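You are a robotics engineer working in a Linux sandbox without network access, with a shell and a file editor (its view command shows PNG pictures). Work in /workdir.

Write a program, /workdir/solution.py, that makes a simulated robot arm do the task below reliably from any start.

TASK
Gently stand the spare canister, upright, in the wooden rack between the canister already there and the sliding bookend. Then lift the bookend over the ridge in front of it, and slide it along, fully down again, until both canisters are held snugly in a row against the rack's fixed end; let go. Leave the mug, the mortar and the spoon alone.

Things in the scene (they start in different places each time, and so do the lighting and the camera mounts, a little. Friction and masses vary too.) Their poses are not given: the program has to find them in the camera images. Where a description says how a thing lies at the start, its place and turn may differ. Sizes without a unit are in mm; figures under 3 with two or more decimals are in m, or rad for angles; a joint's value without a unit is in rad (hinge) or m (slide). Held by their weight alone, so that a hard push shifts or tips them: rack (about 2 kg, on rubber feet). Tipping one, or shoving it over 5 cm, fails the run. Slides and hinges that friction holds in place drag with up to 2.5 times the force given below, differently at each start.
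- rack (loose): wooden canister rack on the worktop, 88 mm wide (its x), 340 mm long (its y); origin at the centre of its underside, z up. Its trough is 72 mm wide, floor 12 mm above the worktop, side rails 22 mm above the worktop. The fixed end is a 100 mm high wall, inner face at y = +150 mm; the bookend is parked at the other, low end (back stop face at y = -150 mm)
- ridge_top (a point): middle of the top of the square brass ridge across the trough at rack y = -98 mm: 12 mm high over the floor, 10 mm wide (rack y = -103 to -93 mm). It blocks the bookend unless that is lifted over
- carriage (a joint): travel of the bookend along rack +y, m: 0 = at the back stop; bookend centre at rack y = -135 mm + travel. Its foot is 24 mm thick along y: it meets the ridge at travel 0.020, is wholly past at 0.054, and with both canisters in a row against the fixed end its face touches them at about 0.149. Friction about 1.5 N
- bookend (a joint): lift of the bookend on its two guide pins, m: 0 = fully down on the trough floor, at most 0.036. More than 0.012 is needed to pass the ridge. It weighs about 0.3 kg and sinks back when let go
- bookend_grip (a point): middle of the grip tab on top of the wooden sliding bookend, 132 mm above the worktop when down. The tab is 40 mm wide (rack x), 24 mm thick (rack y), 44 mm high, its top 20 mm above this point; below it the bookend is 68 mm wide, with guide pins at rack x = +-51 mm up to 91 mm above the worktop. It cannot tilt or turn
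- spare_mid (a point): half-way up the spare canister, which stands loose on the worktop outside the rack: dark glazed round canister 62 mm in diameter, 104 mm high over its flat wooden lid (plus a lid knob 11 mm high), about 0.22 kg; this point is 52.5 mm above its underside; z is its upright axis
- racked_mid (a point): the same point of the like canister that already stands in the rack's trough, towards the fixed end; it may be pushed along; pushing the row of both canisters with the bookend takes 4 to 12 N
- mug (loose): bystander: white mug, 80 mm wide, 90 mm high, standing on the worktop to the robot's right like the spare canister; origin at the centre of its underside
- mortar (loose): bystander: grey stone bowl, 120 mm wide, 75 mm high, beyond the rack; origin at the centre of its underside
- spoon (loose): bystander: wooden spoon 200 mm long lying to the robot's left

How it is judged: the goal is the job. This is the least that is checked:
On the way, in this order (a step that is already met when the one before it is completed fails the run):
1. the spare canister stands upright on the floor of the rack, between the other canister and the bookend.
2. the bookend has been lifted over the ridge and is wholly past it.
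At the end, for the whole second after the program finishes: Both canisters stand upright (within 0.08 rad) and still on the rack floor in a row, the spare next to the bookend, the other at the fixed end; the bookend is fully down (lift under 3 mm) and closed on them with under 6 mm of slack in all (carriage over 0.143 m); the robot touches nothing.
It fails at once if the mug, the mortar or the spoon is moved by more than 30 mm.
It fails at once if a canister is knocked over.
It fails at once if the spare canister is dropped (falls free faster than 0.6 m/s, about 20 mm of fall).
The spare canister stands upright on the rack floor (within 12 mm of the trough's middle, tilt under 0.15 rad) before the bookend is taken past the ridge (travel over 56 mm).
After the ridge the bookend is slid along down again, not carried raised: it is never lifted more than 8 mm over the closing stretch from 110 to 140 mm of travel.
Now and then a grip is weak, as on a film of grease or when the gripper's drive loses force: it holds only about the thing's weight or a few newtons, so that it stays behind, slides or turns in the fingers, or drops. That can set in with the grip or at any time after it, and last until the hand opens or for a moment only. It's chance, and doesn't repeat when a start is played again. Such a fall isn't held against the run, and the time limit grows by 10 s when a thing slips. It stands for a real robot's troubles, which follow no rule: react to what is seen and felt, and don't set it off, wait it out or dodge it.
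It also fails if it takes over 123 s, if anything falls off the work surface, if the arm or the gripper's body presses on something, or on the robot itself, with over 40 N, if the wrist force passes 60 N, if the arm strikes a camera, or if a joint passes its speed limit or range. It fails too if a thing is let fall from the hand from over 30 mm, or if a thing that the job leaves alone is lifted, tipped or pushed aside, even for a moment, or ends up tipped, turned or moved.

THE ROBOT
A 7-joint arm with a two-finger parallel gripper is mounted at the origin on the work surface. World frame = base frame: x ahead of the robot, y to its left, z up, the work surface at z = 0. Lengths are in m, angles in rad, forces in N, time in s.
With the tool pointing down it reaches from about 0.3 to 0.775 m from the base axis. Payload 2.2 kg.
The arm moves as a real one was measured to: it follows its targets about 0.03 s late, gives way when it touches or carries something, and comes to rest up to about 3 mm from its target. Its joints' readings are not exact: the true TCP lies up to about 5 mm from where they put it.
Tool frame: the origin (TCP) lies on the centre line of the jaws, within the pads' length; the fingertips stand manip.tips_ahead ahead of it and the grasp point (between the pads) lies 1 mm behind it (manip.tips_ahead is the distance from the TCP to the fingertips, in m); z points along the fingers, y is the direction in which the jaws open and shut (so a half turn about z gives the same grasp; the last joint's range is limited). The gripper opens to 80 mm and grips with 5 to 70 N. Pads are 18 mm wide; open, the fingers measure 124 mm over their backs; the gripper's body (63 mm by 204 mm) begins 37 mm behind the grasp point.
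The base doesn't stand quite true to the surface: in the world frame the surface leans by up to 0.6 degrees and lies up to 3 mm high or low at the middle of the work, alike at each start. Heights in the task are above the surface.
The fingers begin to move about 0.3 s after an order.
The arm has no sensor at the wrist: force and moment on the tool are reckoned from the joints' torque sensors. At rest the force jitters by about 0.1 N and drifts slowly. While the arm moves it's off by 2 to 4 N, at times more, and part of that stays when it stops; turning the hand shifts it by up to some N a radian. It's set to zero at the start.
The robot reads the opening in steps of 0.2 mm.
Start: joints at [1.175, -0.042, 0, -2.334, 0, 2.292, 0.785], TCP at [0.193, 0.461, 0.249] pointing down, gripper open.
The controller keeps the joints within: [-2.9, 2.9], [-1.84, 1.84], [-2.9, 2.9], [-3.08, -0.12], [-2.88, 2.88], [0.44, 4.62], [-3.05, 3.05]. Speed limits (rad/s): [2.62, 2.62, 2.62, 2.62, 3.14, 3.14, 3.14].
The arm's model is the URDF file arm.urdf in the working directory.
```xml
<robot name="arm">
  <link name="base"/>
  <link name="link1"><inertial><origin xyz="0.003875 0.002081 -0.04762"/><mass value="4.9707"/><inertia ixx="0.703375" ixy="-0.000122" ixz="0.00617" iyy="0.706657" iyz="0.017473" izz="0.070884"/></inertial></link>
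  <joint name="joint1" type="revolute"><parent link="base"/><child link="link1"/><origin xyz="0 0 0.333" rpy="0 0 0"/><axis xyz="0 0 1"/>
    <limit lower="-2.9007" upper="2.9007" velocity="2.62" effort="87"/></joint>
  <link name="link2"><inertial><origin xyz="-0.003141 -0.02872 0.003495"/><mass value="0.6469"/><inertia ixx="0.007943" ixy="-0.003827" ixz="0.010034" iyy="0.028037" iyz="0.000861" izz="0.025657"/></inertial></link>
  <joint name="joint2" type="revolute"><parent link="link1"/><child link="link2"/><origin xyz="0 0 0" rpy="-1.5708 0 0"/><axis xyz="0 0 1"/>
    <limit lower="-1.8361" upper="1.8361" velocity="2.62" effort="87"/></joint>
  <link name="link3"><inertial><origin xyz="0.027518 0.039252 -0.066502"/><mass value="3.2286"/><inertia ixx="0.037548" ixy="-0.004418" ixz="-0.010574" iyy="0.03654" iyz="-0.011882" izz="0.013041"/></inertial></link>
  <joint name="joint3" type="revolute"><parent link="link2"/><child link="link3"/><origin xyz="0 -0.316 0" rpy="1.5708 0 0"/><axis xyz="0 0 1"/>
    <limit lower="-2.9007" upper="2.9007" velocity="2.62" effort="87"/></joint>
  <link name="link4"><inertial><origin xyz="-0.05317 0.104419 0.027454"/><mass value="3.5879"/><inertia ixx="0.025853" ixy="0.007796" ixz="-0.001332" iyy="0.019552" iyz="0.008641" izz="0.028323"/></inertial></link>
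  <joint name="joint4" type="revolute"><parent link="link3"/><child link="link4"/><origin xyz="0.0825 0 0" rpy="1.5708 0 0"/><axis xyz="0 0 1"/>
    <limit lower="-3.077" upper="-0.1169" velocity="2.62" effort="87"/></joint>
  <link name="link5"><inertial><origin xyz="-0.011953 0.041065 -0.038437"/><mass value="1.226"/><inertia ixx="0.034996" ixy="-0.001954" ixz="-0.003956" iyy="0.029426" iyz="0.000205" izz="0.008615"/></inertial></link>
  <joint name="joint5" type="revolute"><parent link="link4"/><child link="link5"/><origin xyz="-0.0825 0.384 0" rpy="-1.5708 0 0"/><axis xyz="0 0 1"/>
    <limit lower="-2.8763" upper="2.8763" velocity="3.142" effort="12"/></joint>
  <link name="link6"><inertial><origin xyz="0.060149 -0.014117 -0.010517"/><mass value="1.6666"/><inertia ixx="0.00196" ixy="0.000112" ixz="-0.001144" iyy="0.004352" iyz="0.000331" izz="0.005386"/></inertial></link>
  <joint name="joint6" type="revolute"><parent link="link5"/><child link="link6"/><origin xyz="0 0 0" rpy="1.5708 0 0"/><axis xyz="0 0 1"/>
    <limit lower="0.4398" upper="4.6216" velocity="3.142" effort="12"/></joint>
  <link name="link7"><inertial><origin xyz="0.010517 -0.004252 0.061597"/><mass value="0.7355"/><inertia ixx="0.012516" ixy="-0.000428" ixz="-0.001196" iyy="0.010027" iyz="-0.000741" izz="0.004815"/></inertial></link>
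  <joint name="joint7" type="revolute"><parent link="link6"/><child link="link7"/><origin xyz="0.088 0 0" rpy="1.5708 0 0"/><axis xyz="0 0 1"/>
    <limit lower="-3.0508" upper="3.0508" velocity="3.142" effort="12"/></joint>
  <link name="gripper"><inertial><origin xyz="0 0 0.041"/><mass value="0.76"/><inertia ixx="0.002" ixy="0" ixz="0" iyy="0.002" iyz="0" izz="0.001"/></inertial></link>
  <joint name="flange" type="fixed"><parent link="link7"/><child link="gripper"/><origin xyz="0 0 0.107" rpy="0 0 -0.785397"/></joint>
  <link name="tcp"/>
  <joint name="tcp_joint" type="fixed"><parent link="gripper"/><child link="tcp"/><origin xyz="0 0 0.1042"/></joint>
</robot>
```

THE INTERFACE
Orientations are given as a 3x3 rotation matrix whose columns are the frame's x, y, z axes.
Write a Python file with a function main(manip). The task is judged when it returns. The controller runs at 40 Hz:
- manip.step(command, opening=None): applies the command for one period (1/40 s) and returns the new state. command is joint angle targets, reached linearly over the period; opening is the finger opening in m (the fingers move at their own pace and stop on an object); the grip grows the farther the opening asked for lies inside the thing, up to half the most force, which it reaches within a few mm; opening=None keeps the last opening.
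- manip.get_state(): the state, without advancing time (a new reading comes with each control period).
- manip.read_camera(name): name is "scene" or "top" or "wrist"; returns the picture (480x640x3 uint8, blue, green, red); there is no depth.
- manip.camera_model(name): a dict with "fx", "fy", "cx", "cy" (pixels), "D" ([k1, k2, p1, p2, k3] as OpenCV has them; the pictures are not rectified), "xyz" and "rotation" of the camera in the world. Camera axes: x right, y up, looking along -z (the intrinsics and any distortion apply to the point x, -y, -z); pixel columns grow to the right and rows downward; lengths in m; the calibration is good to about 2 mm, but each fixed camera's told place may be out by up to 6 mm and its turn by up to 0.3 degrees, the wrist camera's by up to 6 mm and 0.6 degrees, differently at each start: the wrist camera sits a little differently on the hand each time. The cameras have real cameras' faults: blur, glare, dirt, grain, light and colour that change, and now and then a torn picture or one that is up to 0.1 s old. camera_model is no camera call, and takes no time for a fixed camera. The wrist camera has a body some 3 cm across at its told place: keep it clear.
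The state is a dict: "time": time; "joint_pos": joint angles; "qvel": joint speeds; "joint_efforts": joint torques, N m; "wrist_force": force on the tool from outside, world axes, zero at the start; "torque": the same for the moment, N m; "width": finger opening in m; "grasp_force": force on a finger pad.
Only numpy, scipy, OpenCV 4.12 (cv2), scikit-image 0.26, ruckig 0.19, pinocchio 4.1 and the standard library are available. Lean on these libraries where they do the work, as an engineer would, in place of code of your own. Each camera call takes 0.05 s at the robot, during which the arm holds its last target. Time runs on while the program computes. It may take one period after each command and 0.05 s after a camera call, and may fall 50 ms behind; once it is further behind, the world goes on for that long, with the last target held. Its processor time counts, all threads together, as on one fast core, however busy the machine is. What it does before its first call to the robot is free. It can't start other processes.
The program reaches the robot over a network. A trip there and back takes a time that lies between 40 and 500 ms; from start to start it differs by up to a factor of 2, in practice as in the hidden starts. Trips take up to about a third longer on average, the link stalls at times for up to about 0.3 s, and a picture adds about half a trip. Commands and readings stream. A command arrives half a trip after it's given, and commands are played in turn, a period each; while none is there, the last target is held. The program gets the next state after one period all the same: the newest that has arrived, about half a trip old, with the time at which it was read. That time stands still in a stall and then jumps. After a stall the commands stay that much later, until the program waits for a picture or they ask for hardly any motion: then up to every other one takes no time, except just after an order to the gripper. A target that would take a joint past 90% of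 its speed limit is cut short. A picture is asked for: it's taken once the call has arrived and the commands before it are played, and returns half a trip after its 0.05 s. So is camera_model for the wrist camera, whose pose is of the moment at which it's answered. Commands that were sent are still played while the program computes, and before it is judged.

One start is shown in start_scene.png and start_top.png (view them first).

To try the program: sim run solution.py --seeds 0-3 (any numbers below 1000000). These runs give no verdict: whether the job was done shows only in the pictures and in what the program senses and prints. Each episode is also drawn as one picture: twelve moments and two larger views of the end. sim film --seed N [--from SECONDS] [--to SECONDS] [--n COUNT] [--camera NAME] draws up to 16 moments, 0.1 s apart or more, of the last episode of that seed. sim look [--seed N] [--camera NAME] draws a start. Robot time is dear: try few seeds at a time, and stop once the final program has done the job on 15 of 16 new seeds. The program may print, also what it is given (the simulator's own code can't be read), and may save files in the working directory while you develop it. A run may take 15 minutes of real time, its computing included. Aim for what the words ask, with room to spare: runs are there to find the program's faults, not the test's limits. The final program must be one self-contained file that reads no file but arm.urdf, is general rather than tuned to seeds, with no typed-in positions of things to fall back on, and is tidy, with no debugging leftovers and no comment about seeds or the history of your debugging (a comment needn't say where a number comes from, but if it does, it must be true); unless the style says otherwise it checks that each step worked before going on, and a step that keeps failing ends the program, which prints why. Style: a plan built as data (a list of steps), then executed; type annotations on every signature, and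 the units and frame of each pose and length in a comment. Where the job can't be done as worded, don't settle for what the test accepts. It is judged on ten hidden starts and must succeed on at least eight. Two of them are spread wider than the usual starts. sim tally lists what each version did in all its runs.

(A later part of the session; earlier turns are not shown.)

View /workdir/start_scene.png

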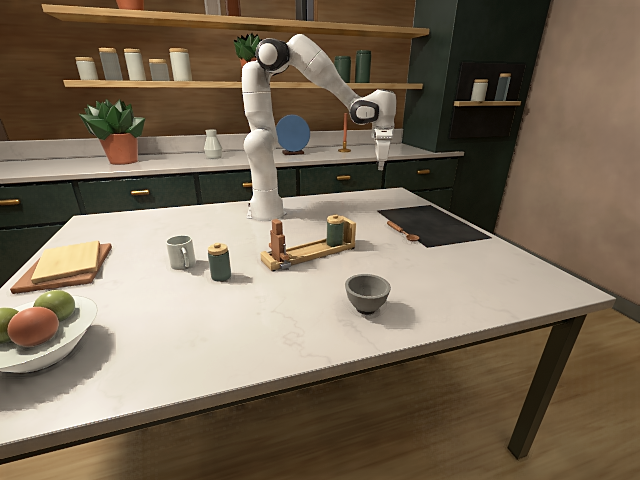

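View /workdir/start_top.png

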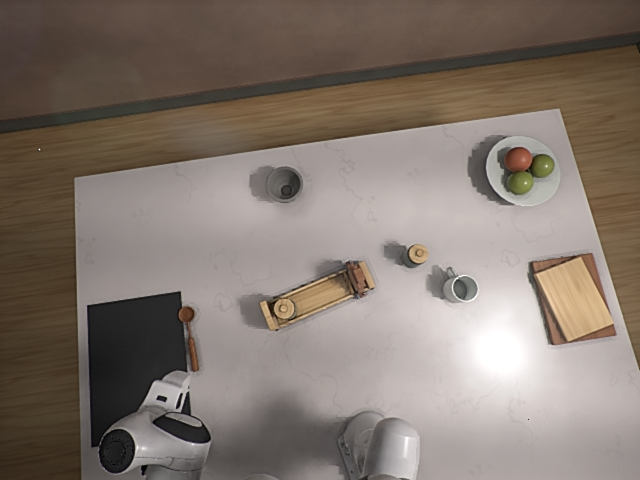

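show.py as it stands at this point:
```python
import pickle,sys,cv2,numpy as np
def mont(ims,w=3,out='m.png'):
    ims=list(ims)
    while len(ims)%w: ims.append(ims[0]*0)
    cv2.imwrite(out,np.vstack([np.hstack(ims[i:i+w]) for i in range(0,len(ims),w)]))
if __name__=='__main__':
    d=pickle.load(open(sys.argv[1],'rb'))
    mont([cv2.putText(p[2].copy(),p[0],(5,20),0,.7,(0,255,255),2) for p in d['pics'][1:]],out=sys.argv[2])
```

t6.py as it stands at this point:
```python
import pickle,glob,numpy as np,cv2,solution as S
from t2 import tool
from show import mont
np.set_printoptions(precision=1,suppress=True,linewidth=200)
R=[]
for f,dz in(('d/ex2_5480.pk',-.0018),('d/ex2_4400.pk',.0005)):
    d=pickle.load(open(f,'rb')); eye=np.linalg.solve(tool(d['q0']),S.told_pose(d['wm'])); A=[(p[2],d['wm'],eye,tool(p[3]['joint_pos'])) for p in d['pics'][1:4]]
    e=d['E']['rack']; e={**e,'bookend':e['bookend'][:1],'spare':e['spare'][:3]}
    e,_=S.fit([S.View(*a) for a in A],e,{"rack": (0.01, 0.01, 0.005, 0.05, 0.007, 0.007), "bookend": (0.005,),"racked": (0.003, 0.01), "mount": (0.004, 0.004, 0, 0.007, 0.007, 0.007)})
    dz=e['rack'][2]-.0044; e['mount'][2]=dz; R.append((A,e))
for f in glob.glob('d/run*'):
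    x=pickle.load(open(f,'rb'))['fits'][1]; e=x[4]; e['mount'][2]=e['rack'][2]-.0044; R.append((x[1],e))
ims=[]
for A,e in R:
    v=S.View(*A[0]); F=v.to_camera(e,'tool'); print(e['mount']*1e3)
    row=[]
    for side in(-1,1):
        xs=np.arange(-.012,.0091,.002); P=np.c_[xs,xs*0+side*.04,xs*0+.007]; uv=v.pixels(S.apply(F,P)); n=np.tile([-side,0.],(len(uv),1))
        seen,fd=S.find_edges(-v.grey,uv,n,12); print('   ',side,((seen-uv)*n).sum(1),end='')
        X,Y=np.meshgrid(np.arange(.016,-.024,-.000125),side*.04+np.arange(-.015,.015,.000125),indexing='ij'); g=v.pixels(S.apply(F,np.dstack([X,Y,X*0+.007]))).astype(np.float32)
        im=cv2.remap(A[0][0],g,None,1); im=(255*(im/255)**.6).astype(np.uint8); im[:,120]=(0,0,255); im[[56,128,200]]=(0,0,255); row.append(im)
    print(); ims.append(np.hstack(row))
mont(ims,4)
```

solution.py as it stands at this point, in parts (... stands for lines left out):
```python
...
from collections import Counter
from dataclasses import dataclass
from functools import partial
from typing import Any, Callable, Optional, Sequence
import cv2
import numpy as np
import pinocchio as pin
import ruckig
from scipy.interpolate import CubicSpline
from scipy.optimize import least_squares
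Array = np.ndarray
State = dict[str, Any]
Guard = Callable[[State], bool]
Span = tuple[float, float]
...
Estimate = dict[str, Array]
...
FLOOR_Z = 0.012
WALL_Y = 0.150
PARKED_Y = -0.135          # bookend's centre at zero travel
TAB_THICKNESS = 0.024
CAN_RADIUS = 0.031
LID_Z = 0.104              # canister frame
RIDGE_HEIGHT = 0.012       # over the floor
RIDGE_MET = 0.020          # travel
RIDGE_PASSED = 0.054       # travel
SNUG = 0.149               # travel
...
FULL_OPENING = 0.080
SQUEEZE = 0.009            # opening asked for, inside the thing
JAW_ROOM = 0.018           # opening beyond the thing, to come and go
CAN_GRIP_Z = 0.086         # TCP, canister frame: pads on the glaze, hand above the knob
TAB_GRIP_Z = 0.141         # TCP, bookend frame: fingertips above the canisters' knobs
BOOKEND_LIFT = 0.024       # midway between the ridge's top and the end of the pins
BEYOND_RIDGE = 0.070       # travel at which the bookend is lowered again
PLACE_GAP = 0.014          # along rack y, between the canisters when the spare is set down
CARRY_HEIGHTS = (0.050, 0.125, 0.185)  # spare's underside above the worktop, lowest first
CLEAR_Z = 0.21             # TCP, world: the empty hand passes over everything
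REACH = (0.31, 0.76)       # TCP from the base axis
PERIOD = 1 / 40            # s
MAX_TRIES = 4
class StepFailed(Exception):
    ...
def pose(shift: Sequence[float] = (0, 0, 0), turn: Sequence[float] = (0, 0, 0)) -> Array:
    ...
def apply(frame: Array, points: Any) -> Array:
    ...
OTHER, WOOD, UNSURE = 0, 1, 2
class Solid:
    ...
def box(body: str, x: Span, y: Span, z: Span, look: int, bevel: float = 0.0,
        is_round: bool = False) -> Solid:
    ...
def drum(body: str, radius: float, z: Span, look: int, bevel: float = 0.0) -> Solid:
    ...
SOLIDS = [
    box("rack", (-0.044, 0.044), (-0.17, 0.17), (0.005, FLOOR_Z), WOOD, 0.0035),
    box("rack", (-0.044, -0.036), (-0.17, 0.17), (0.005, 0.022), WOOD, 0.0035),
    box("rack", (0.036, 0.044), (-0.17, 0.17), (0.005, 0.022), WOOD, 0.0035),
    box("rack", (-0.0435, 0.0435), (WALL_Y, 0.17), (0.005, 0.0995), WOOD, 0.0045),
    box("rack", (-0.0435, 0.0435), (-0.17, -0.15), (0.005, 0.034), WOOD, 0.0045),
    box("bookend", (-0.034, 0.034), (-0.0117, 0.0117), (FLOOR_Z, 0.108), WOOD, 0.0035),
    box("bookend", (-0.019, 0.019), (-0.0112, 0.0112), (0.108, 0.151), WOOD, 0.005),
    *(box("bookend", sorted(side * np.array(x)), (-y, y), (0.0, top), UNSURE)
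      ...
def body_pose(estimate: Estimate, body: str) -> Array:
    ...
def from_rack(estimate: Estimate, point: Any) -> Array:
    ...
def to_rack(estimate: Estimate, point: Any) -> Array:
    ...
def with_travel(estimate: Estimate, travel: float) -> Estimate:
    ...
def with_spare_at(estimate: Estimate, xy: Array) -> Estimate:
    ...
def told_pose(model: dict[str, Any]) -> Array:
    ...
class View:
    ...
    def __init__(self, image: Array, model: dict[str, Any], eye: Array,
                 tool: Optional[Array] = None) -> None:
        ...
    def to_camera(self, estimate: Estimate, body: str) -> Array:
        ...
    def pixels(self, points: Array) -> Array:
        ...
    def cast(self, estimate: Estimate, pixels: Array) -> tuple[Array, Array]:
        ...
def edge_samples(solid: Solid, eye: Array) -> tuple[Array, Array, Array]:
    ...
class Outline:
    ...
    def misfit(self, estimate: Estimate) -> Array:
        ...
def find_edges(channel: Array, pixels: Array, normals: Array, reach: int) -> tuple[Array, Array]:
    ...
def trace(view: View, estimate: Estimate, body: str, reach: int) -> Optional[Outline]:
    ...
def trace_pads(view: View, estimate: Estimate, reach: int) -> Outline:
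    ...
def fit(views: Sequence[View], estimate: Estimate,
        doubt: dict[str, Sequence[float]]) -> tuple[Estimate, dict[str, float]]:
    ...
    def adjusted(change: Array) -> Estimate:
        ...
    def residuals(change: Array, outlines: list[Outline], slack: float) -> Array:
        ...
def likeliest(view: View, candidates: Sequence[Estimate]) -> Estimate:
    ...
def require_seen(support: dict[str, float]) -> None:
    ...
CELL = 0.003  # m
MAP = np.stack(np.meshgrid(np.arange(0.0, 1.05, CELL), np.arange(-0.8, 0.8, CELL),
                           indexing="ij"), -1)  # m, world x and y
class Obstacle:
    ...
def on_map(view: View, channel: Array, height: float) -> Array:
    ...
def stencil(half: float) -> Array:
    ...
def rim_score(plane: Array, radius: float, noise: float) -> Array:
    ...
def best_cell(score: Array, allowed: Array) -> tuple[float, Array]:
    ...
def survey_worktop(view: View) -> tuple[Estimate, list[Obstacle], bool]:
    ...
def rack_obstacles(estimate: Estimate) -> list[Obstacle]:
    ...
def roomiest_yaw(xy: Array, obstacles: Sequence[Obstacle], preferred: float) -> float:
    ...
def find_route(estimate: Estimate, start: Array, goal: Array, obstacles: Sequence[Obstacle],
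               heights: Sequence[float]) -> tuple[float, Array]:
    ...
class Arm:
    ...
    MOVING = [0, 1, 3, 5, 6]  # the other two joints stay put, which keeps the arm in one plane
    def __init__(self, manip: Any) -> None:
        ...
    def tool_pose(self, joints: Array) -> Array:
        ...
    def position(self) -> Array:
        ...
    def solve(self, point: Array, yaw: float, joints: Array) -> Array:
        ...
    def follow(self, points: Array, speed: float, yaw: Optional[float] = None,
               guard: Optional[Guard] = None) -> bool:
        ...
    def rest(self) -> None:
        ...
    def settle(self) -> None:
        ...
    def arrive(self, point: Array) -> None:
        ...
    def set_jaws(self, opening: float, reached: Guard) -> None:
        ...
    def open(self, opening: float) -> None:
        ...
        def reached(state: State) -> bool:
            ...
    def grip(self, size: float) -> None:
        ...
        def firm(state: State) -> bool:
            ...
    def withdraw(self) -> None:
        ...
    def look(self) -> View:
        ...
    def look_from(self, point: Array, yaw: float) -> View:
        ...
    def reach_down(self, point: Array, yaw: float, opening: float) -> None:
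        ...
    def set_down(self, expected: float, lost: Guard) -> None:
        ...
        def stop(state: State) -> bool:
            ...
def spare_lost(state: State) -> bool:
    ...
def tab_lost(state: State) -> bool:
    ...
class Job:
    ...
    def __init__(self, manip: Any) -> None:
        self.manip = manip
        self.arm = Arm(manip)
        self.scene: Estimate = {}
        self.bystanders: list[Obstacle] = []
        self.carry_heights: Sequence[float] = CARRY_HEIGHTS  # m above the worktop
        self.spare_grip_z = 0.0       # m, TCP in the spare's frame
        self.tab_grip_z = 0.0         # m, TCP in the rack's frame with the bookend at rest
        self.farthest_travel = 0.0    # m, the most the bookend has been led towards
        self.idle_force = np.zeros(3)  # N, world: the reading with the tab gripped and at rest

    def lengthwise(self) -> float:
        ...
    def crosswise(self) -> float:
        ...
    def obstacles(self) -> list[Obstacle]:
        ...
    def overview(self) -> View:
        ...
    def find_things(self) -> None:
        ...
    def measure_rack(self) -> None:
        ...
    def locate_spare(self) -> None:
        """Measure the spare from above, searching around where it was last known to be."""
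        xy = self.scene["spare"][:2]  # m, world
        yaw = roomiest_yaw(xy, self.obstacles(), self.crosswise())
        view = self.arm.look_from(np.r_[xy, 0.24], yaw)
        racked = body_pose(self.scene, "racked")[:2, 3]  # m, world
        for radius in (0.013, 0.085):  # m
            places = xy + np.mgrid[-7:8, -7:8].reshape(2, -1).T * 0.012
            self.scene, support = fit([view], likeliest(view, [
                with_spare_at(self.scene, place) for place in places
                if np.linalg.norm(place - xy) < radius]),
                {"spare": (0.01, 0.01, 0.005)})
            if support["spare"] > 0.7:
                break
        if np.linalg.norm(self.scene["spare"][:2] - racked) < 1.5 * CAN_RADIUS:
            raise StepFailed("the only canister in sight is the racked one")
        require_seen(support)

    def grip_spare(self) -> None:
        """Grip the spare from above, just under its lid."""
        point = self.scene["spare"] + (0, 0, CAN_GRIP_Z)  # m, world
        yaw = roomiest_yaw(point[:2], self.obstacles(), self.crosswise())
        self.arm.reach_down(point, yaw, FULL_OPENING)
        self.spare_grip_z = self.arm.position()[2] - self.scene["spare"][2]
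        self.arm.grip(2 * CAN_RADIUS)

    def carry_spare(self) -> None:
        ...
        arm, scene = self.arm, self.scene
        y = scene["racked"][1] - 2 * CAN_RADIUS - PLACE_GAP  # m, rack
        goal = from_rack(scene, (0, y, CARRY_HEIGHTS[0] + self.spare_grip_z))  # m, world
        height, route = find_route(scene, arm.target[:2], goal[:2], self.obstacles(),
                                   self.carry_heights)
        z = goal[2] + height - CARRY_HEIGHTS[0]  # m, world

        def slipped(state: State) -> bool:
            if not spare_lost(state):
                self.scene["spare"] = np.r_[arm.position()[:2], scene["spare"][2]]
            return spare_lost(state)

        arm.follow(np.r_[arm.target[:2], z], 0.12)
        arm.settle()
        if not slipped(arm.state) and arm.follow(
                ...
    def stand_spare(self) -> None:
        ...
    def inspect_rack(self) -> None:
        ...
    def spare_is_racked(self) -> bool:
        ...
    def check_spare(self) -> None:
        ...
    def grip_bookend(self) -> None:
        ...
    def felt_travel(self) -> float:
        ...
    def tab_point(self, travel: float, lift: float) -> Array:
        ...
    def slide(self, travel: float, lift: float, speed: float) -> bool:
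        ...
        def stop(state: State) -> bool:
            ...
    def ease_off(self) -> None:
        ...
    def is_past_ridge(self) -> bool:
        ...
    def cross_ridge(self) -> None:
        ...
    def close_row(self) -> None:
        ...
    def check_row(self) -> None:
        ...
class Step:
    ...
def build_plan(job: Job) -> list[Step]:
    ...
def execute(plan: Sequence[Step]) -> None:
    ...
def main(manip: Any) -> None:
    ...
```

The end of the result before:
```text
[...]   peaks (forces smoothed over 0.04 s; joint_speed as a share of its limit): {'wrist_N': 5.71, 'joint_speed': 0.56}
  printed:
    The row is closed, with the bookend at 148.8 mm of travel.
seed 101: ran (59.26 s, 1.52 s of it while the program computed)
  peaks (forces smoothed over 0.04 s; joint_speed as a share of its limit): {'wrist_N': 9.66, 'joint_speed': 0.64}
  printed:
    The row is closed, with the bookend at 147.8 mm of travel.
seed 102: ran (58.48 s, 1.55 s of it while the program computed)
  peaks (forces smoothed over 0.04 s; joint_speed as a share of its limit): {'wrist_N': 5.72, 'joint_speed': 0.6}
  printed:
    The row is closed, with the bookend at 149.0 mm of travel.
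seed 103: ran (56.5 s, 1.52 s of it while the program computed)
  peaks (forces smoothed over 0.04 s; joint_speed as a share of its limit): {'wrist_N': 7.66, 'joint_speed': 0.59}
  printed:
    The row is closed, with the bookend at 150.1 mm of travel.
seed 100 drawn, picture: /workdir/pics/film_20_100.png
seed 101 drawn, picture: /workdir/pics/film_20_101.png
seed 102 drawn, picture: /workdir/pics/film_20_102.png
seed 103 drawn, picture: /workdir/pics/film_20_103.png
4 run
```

```bash
cd /workdir; python3 - <<'E'
s=open('solution.py').read()
i=s.index('''        racked = body_pose(self.scene, "racked")[:2, 3]'''); j=s.index("    def grip_spare")
s=s[:i]+'''        shifts = np.mgrid[-7:8, -7:8].reshape(2, -1).T * 0.012  # m, world
        for radius in (0.013, 0.085):  # m
            guess = likeliest(view, [with_spare_at(self.scene, xy + shift) for shift in shifts
                                     if np.linalg.norm(shift) < radius])
            scene, support = fit([view], guess, {"spare": (0.01, 0.01, 0.005)})
            if support["spare"] > 0.7:
                break
        require_seen(support)
        if np.linalg.norm(scene["spare"] - body_pose(scene, "racked")[:3, 3]) < 1.5 * CAN_RADIUS:
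            raise StepFailed("the only canister in sight is the racked one")
        self.scene = scene

'''+s[j:]
s=s.replace('''        self.spare_grip_z = 0.0       # m''','''        self.spare_grip_z = 0.0        # m''').replace('''self.tab_grip_z = 0.0         # m''','''self.tab_grip_z = 0.0          # m''').replace('''self.farthest_travel = 0.0    # m''','''self.farthest_travel = 0.0     # m''')
s=s.replace('''        def slipped(state: State) -> bool:
''','''        def slipped(state: State) -> bool:
            """Whether the spare is lost; until it is, note where to look for it."""
''')
open('solution.py','w').write(s)
E
python3 - <<'E'
import numpy as np,pickle,solution as S
d=pickle.load(open('d/ex2_4400.pk','rb'))
class M:
    def __init__(s): s.q=np.array(d['q0']); s.v=0
    def camera_model(s,n): return d['wm']
    def get_state(s): return dict(joint_pos=s.q)
    def step(s,q,o=None): s.v=max(s.v,(abs(q-s.q)*40/[2.62,2.62,2.62,2.62,3.14,3.14,3.14]).max()); s.q=q.copy(); return s.get_state()
bad=0;vm=0
for r in(.28,.3,.33,.5,.7,.76,.775):
  for b in(-1.1,-.5,0,.6):
    for a in(-.8,0,.8):
        m=M(); A=S.Arm(m); p=r*np.array([np.cos(b),np.sin(b)]); pc=p*np.clip(r,*S.REACH)/r
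        try:
            A.follow(np.r_[.55,.1,.3],.4,a); A.follow(np.r_[.55,.1,.26],.4,a+np.pi/2); y=S.roomiest_yaw(p,[],a+np.pi/2)
            A.follow(np.r_[pc,.3],.4,y); A.follow(np.r_[p,.21],.35); A.follow(np.r_[p,.085],.15); A.follow(np.r_[p,.275],.15)
        except S.StepFailed as e: bad+=1; print(r,b,a,e)
        vm=max(vm,m.v)
print(bad,vm)
E
```

```bash
cd /workdir; python3 -c "
from show import *
mont([cv2.imread(f'pics/film_20_{s}.png')[675:] for s in (100,101,102,103)],1)"
```

View /workdir/m.png

```text
0.28 -1.1 -0.8 the arm cannot reach [ 0.127 -0.25   0.189]
0.28 -1.1 0 the arm cannot reach [ 0.127 -0.25   0.189]
0.28 -1.1 0.8 the arm cannot reach [ 0.127 -0.25   0.189]
0.28 -0.5 -0.8 the arm cannot reach [ 0.246 -0.134  0.189]
0.28 -0.5 0 the arm cannot reach [ 0.246 -0.134  0.189]
0.28 -0.5 0.8 the arm cannot reach [ 0.246 -0.134  0.189]
0.28 0 -0.8 the arm cannot reach [0.28  0.    0.189]
0.28 0 0 the arm cannot reach [0.28  0.    0.189]
0.28 0 0.8 the arm cannot reach [0.28  0.    0.189]
0.28 0.6 -0.8 the arm cannot reach [0.231 0.158 0.189]
0.28 0.6 0 the arm cannot reach [0.231 0.158 0.189]
0.28 0.6 0.8 the arm cannot reach [0.231 0.158 0.189]
12 0.5503502692764846
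```

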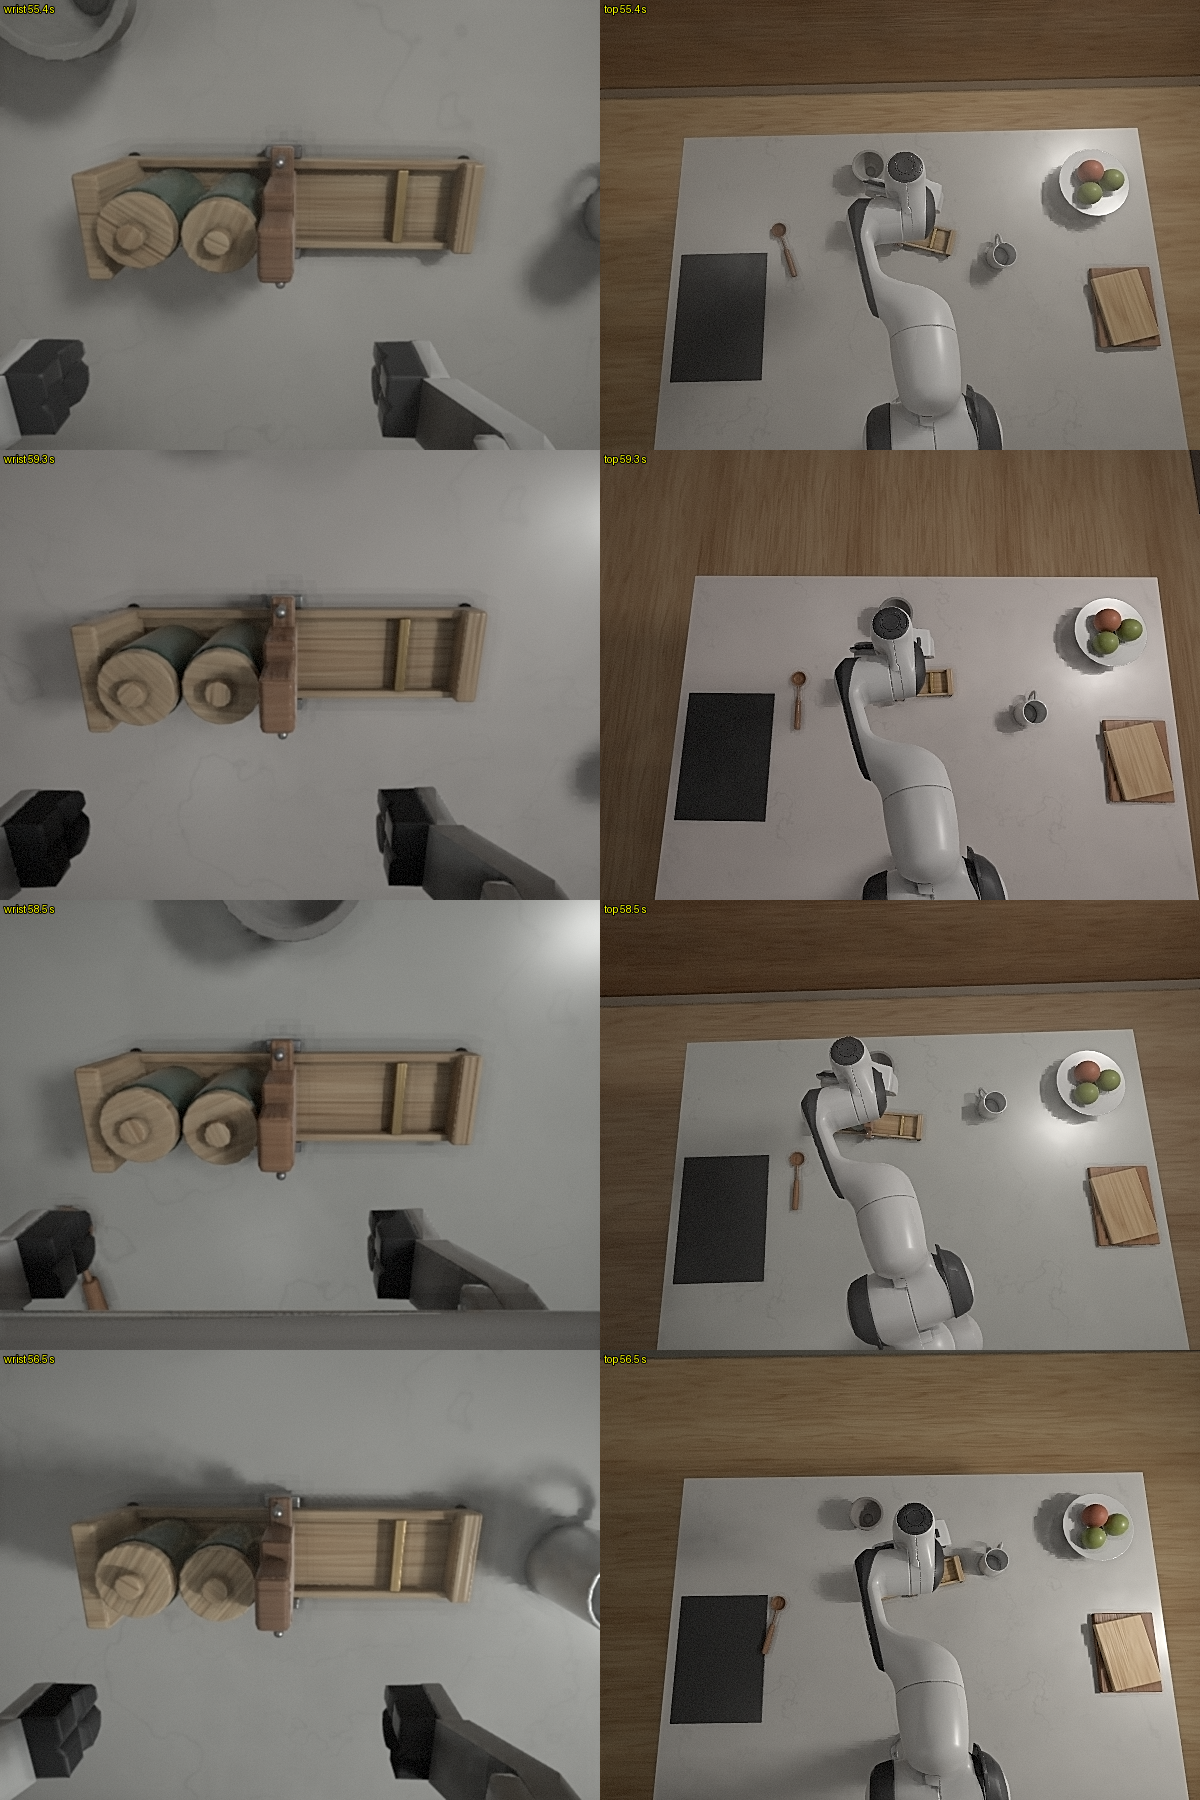

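```bash
cd /workdir; sim run solution.py --seeds 200-203 | grep -v drawn; sim run solution.py --seeds 204-207 | grep -v drawn
```

```text
seed 200: ran (56.15 s, 1.48 s of it while the program computed)
  peaks (forces smoothed over 0.04 s; joint_speed as a share of its limit): {'wrist_N': 7.25, 'joint_speed': 0.57}
  printed:
    The row is closed, with the bookend at 149.3 mm of travel.
seed 201: ran (58.68 s, 1.48 s of it while the program computed)
  peaks (forces smoothed over 0.04 s; joint_speed as a share of its limit): {'wrist_N': 6.78, 'joint_speed': 0.62}
  printed:
    The row is closed, with the bookend at 149.5 mm of travel.
seed 202: ran (58.35 s, 1.52 s of it while the program computed)
  peaks (forces smoothed over 0.04 s; joint_speed as a share of its limit): {'wrist_N': 9.25, 'joint_speed': 0.62}
  printed:
    The row is closed, with the bookend at 149.1 mm of travel.
seed 203: ran (63.46 s, 1.62 s of it while the program computed)
  peaks (forces smoothed over 0.04 s; joint_speed as a share of its limit): {'wrist_N': 7.5, 'joint_speed': 0.56}
  printed:
    Could not carry the spare: it slipped out of the fingers.
    The row is closed, with the bookend at 147.5 mm of travel.
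4 run
seed 204: ran (55.57 s, 1.47 s of it while the program computed)
  peaks (forces smoothed over 0.04 s; joint_speed as a share of its limit): {'wrist_N': 5.48, 'joint_speed': 0.61}
  printed:
    The row is closed, with the bookend at 149.6 mm of travel.
seed 205: ran (63.42 s, 1.45 s of it while the program computed)
  peaks (forces smoothed over 0.04 s; joint_speed as a share of its limit): {'wrist_N': 7.08, 'joint_speed': 0.61}
  printed:
    The row is closed, with the bookend at 148.3 mm of travel.
seed 206: ran (54.93 s, 1.5 s of it while the program computed)
  peaks (forces smoothed over 0.04 s; joint_speed as a share of its limit): {'wrist_N': 6.67, 'joint_speed': 0.6}
  printed:
    The row is closed, with the bookend at 149.0 mm of travel.
seed 207: ran (59.12 s, 1.39 s of it while the program computed)
  peaks (forces smoothed over 0.04 s; joint_speed as a share of its limit): {'wrist_N': 7.11, 'joint_speed': 0.64}
  printed:
    The row is closed, with the bookend at 148.2 mm of travel.
4 run
```

```bash
cd /workdir; sim run solution.py --seeds 208-211 | grep -v drawn; sim run solution.py --seeds 212-215 | grep -v drawn; sim tally solution.py
```

```text
seed 208: ran (59.63 s, 1.5 s of it while the program computed)
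  peaks (forces smoothed over 0.04 s; joint_speed as a share of its limit): {'wrist_N': 6.51, 'joint_speed': 0.56}
  printed:
    The row is closed, with the bookend at 149.3 mm of travel.
seed 209: ran (57.09 s, 1.58 s of it while the program computed)
  peaks (forces smoothed over 0.04 s; joint_speed as a share of its limit): {'wrist_N': 7.27, 'joint_speed': 0.58}
  printed:
    The row is closed, with the bookend at 150.0 mm of travel.
seed 210: ran (56.28 s, 1.52 s of it while the program computed)
  peaks (forces smoothed over 0.04 s; joint_speed as a share of its limit): {'wrist_N': 6.82, 'joint_speed': 0.56}
  printed:
    The row is closed, with the bookend at 149.2 mm of travel.
seed 211: ran (58.13 s, 1.5 s of it while the program computed)
  peaks (forces smoothed over 0.04 s; joint_speed as a share of its limit): {'wrist_N': 6.17, 'joint_speed': 0.58}
  printed:
    The row is closed, with the bookend at 149.2 mm of travel.
4 run
seed 212: ran (60.78 s, 1.48 s of it while the program computed)
  peaks (forces smoothed over 0.04 s; joint_speed as a share of its limit): {'wrist_N': 6.91, 'joint_speed': 0.59}
  printed:
    The row is closed, with the bookend at 148.8 mm of travel.
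seed 213: ran (63.81 s, 1.52 s of it while the program computed)
  peaks (forces smoothed over 0.04 s; joint_speed as a share of its limit): {'wrist_N': 8.59, 'joint_speed': 0.56}
  printed:
    The row is closed, with the bookend at 147.5 mm of travel.
seed 214: ran (55.89 s, 1.61 s of it while the program computed)
  peaks (forces smoothed over 0.04 s; joint_speed as a share of its limit): {'wrist_N': 7.44, 'joint_speed': 0.61}
  printed:
    The row is closed, with the bookend at 148.5 mm of travel.
seed 215: ran (58.6 s, 1.56 s of it while the program computed)
  peaks (forces smoothed over 0.04 s; joint_speed as a share of its limit): {'wrist_N': 6.82, 'joint_speed': 0.56}
  printed:
    The row is closed, with the bookend at 149.1 mm of travel.
4 run
version 1, ex0.py: 2 runs, on seeds 0-1; peak wrist force 1 N, highest fall 0 mm, largest shift of a thing to be left alone 0 mm
version 2, ex1.py: 3 runs, on seeds 0-2; peak wrist force 5 N, highest fall 0 mm, largest shift of a thing to be left alone 0 mm
version 3, ex2.py: 2 runs, on seeds 2-3; peak wrist force 23 N, highest fall 1 mm, largest shift of a thing to be left alone 0 mm
version 4, dev.py: 2 runs, on seeds 0-1; peak wrist force 8 N, highest fall 0 mm, largest shift of a thing to be left alone 0 mm
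version 5, dev.py: 4 runs, on seeds 4,9,11,17; peak wrist force 10 N, highest fall 0 mm, largest shift of a thing to be left alone 0 mm
version 6, devA.py: 1 runs, on seeds 7; peak wrist force 14 N, highest fall 23 mm, largest shift of a thing to be left alone 0 mm
version 7, devB.py: 2 runs, on seeds 4; peak wrist force 10 N, highest fall 0 mm, largest shift of a thing to be left alone 0 mm
version 8, solution.py: 4 runs, on seeds 100-103; peak wrist force 10 N, highest fall 0 mm, largest shift of a thing to be left alone 0 mm
version 9, solution.py as it stands: 16 runs, on seeds 200-215; peak wrist force 9 N, highest fall 0 mm, largest shift of a thing to be left alone 0 mm
```

```bash
cd /workdir; python3 - <<'E'
from show import *
import glob,ast
mont([cv2.putText(cv2.imread(glob.glob(f'pics/film_*_{s}.png')[0])[765:1015,40:520].copy(),str(s),(5,20),0,.6,(0,255,255),2) for s in range(200,216)],4)
t=ast.parse(open('solution.py').read())
print([n.name for n in ast.walk(t) if isinstance(n,ast.FunctionDef) and (n.returns is None or any(a.annotation is None and a.arg!='self' for a in n.args.args))], sum(isinstance(n,ast.Lambda) for n in ast.walk(t)))
src=open('solution.py').read(); import re
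print([n for n in set(re.findall(r'^(?:def |class )?([A-Za-z_]+)\b(?= =|\(|:)',src,re.M)) if len(re.findall(r'\b'+n+r'\b',src))<2], 'seed' in src, len(src.splitlines()))
E
cp "$(sim film --seed 203 --from 15 --to 29 --n 12 | grep -o '/workdir.*png')" m2.png
```

View /workdir/m.png

View /workdir/m2.png

```text
[] 0
['Units', 'main'] False 1026
```

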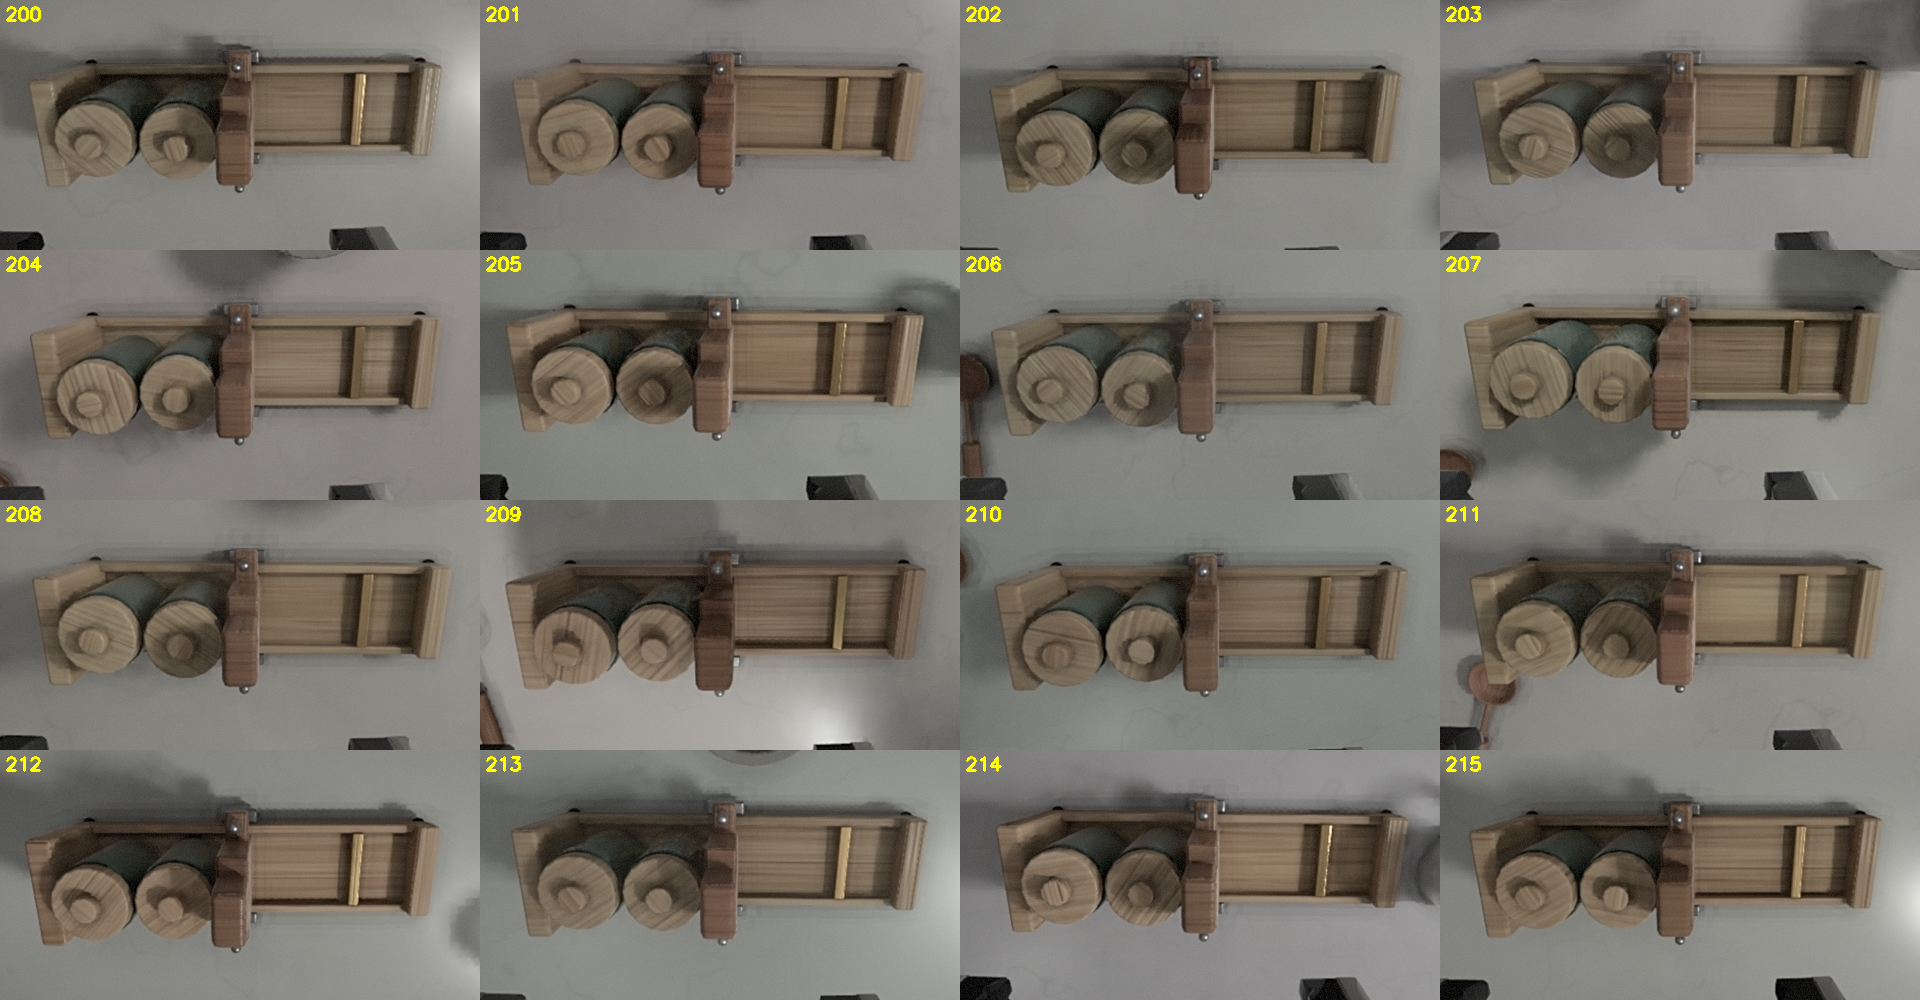

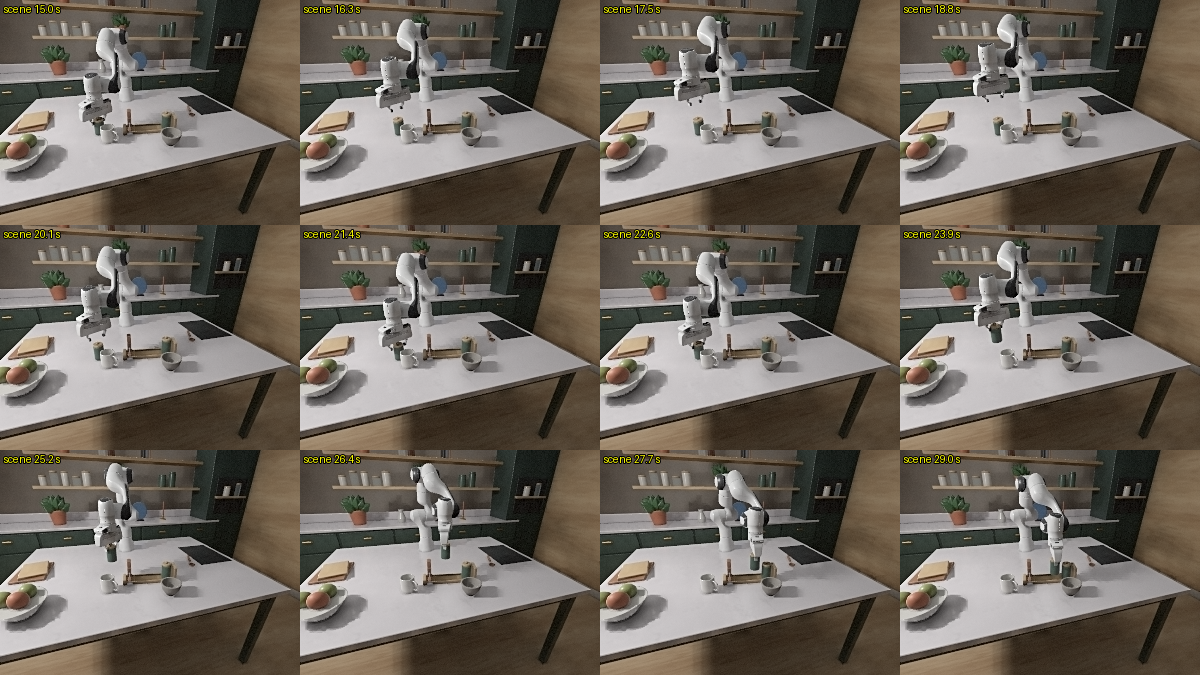

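```bash
cd /workdir; mkdir -p scratch; mv ex?.py t?.py dev*.py vis.py coarse.py show.py ov.py lg.py m*.png d looks scratch/; rm -rf __pycache__; ls; sim tally solution.py | tail -1
```

```text
arm.urdf
pics
scratch
solution.py
start_scene.png
start_top.png
version 9, solution.py as it stands: 16 runs, on seeds 200-215; peak wrist force 9 N, highest fall 0 mm, largest shift of a thing to be left alone 0 mm
```

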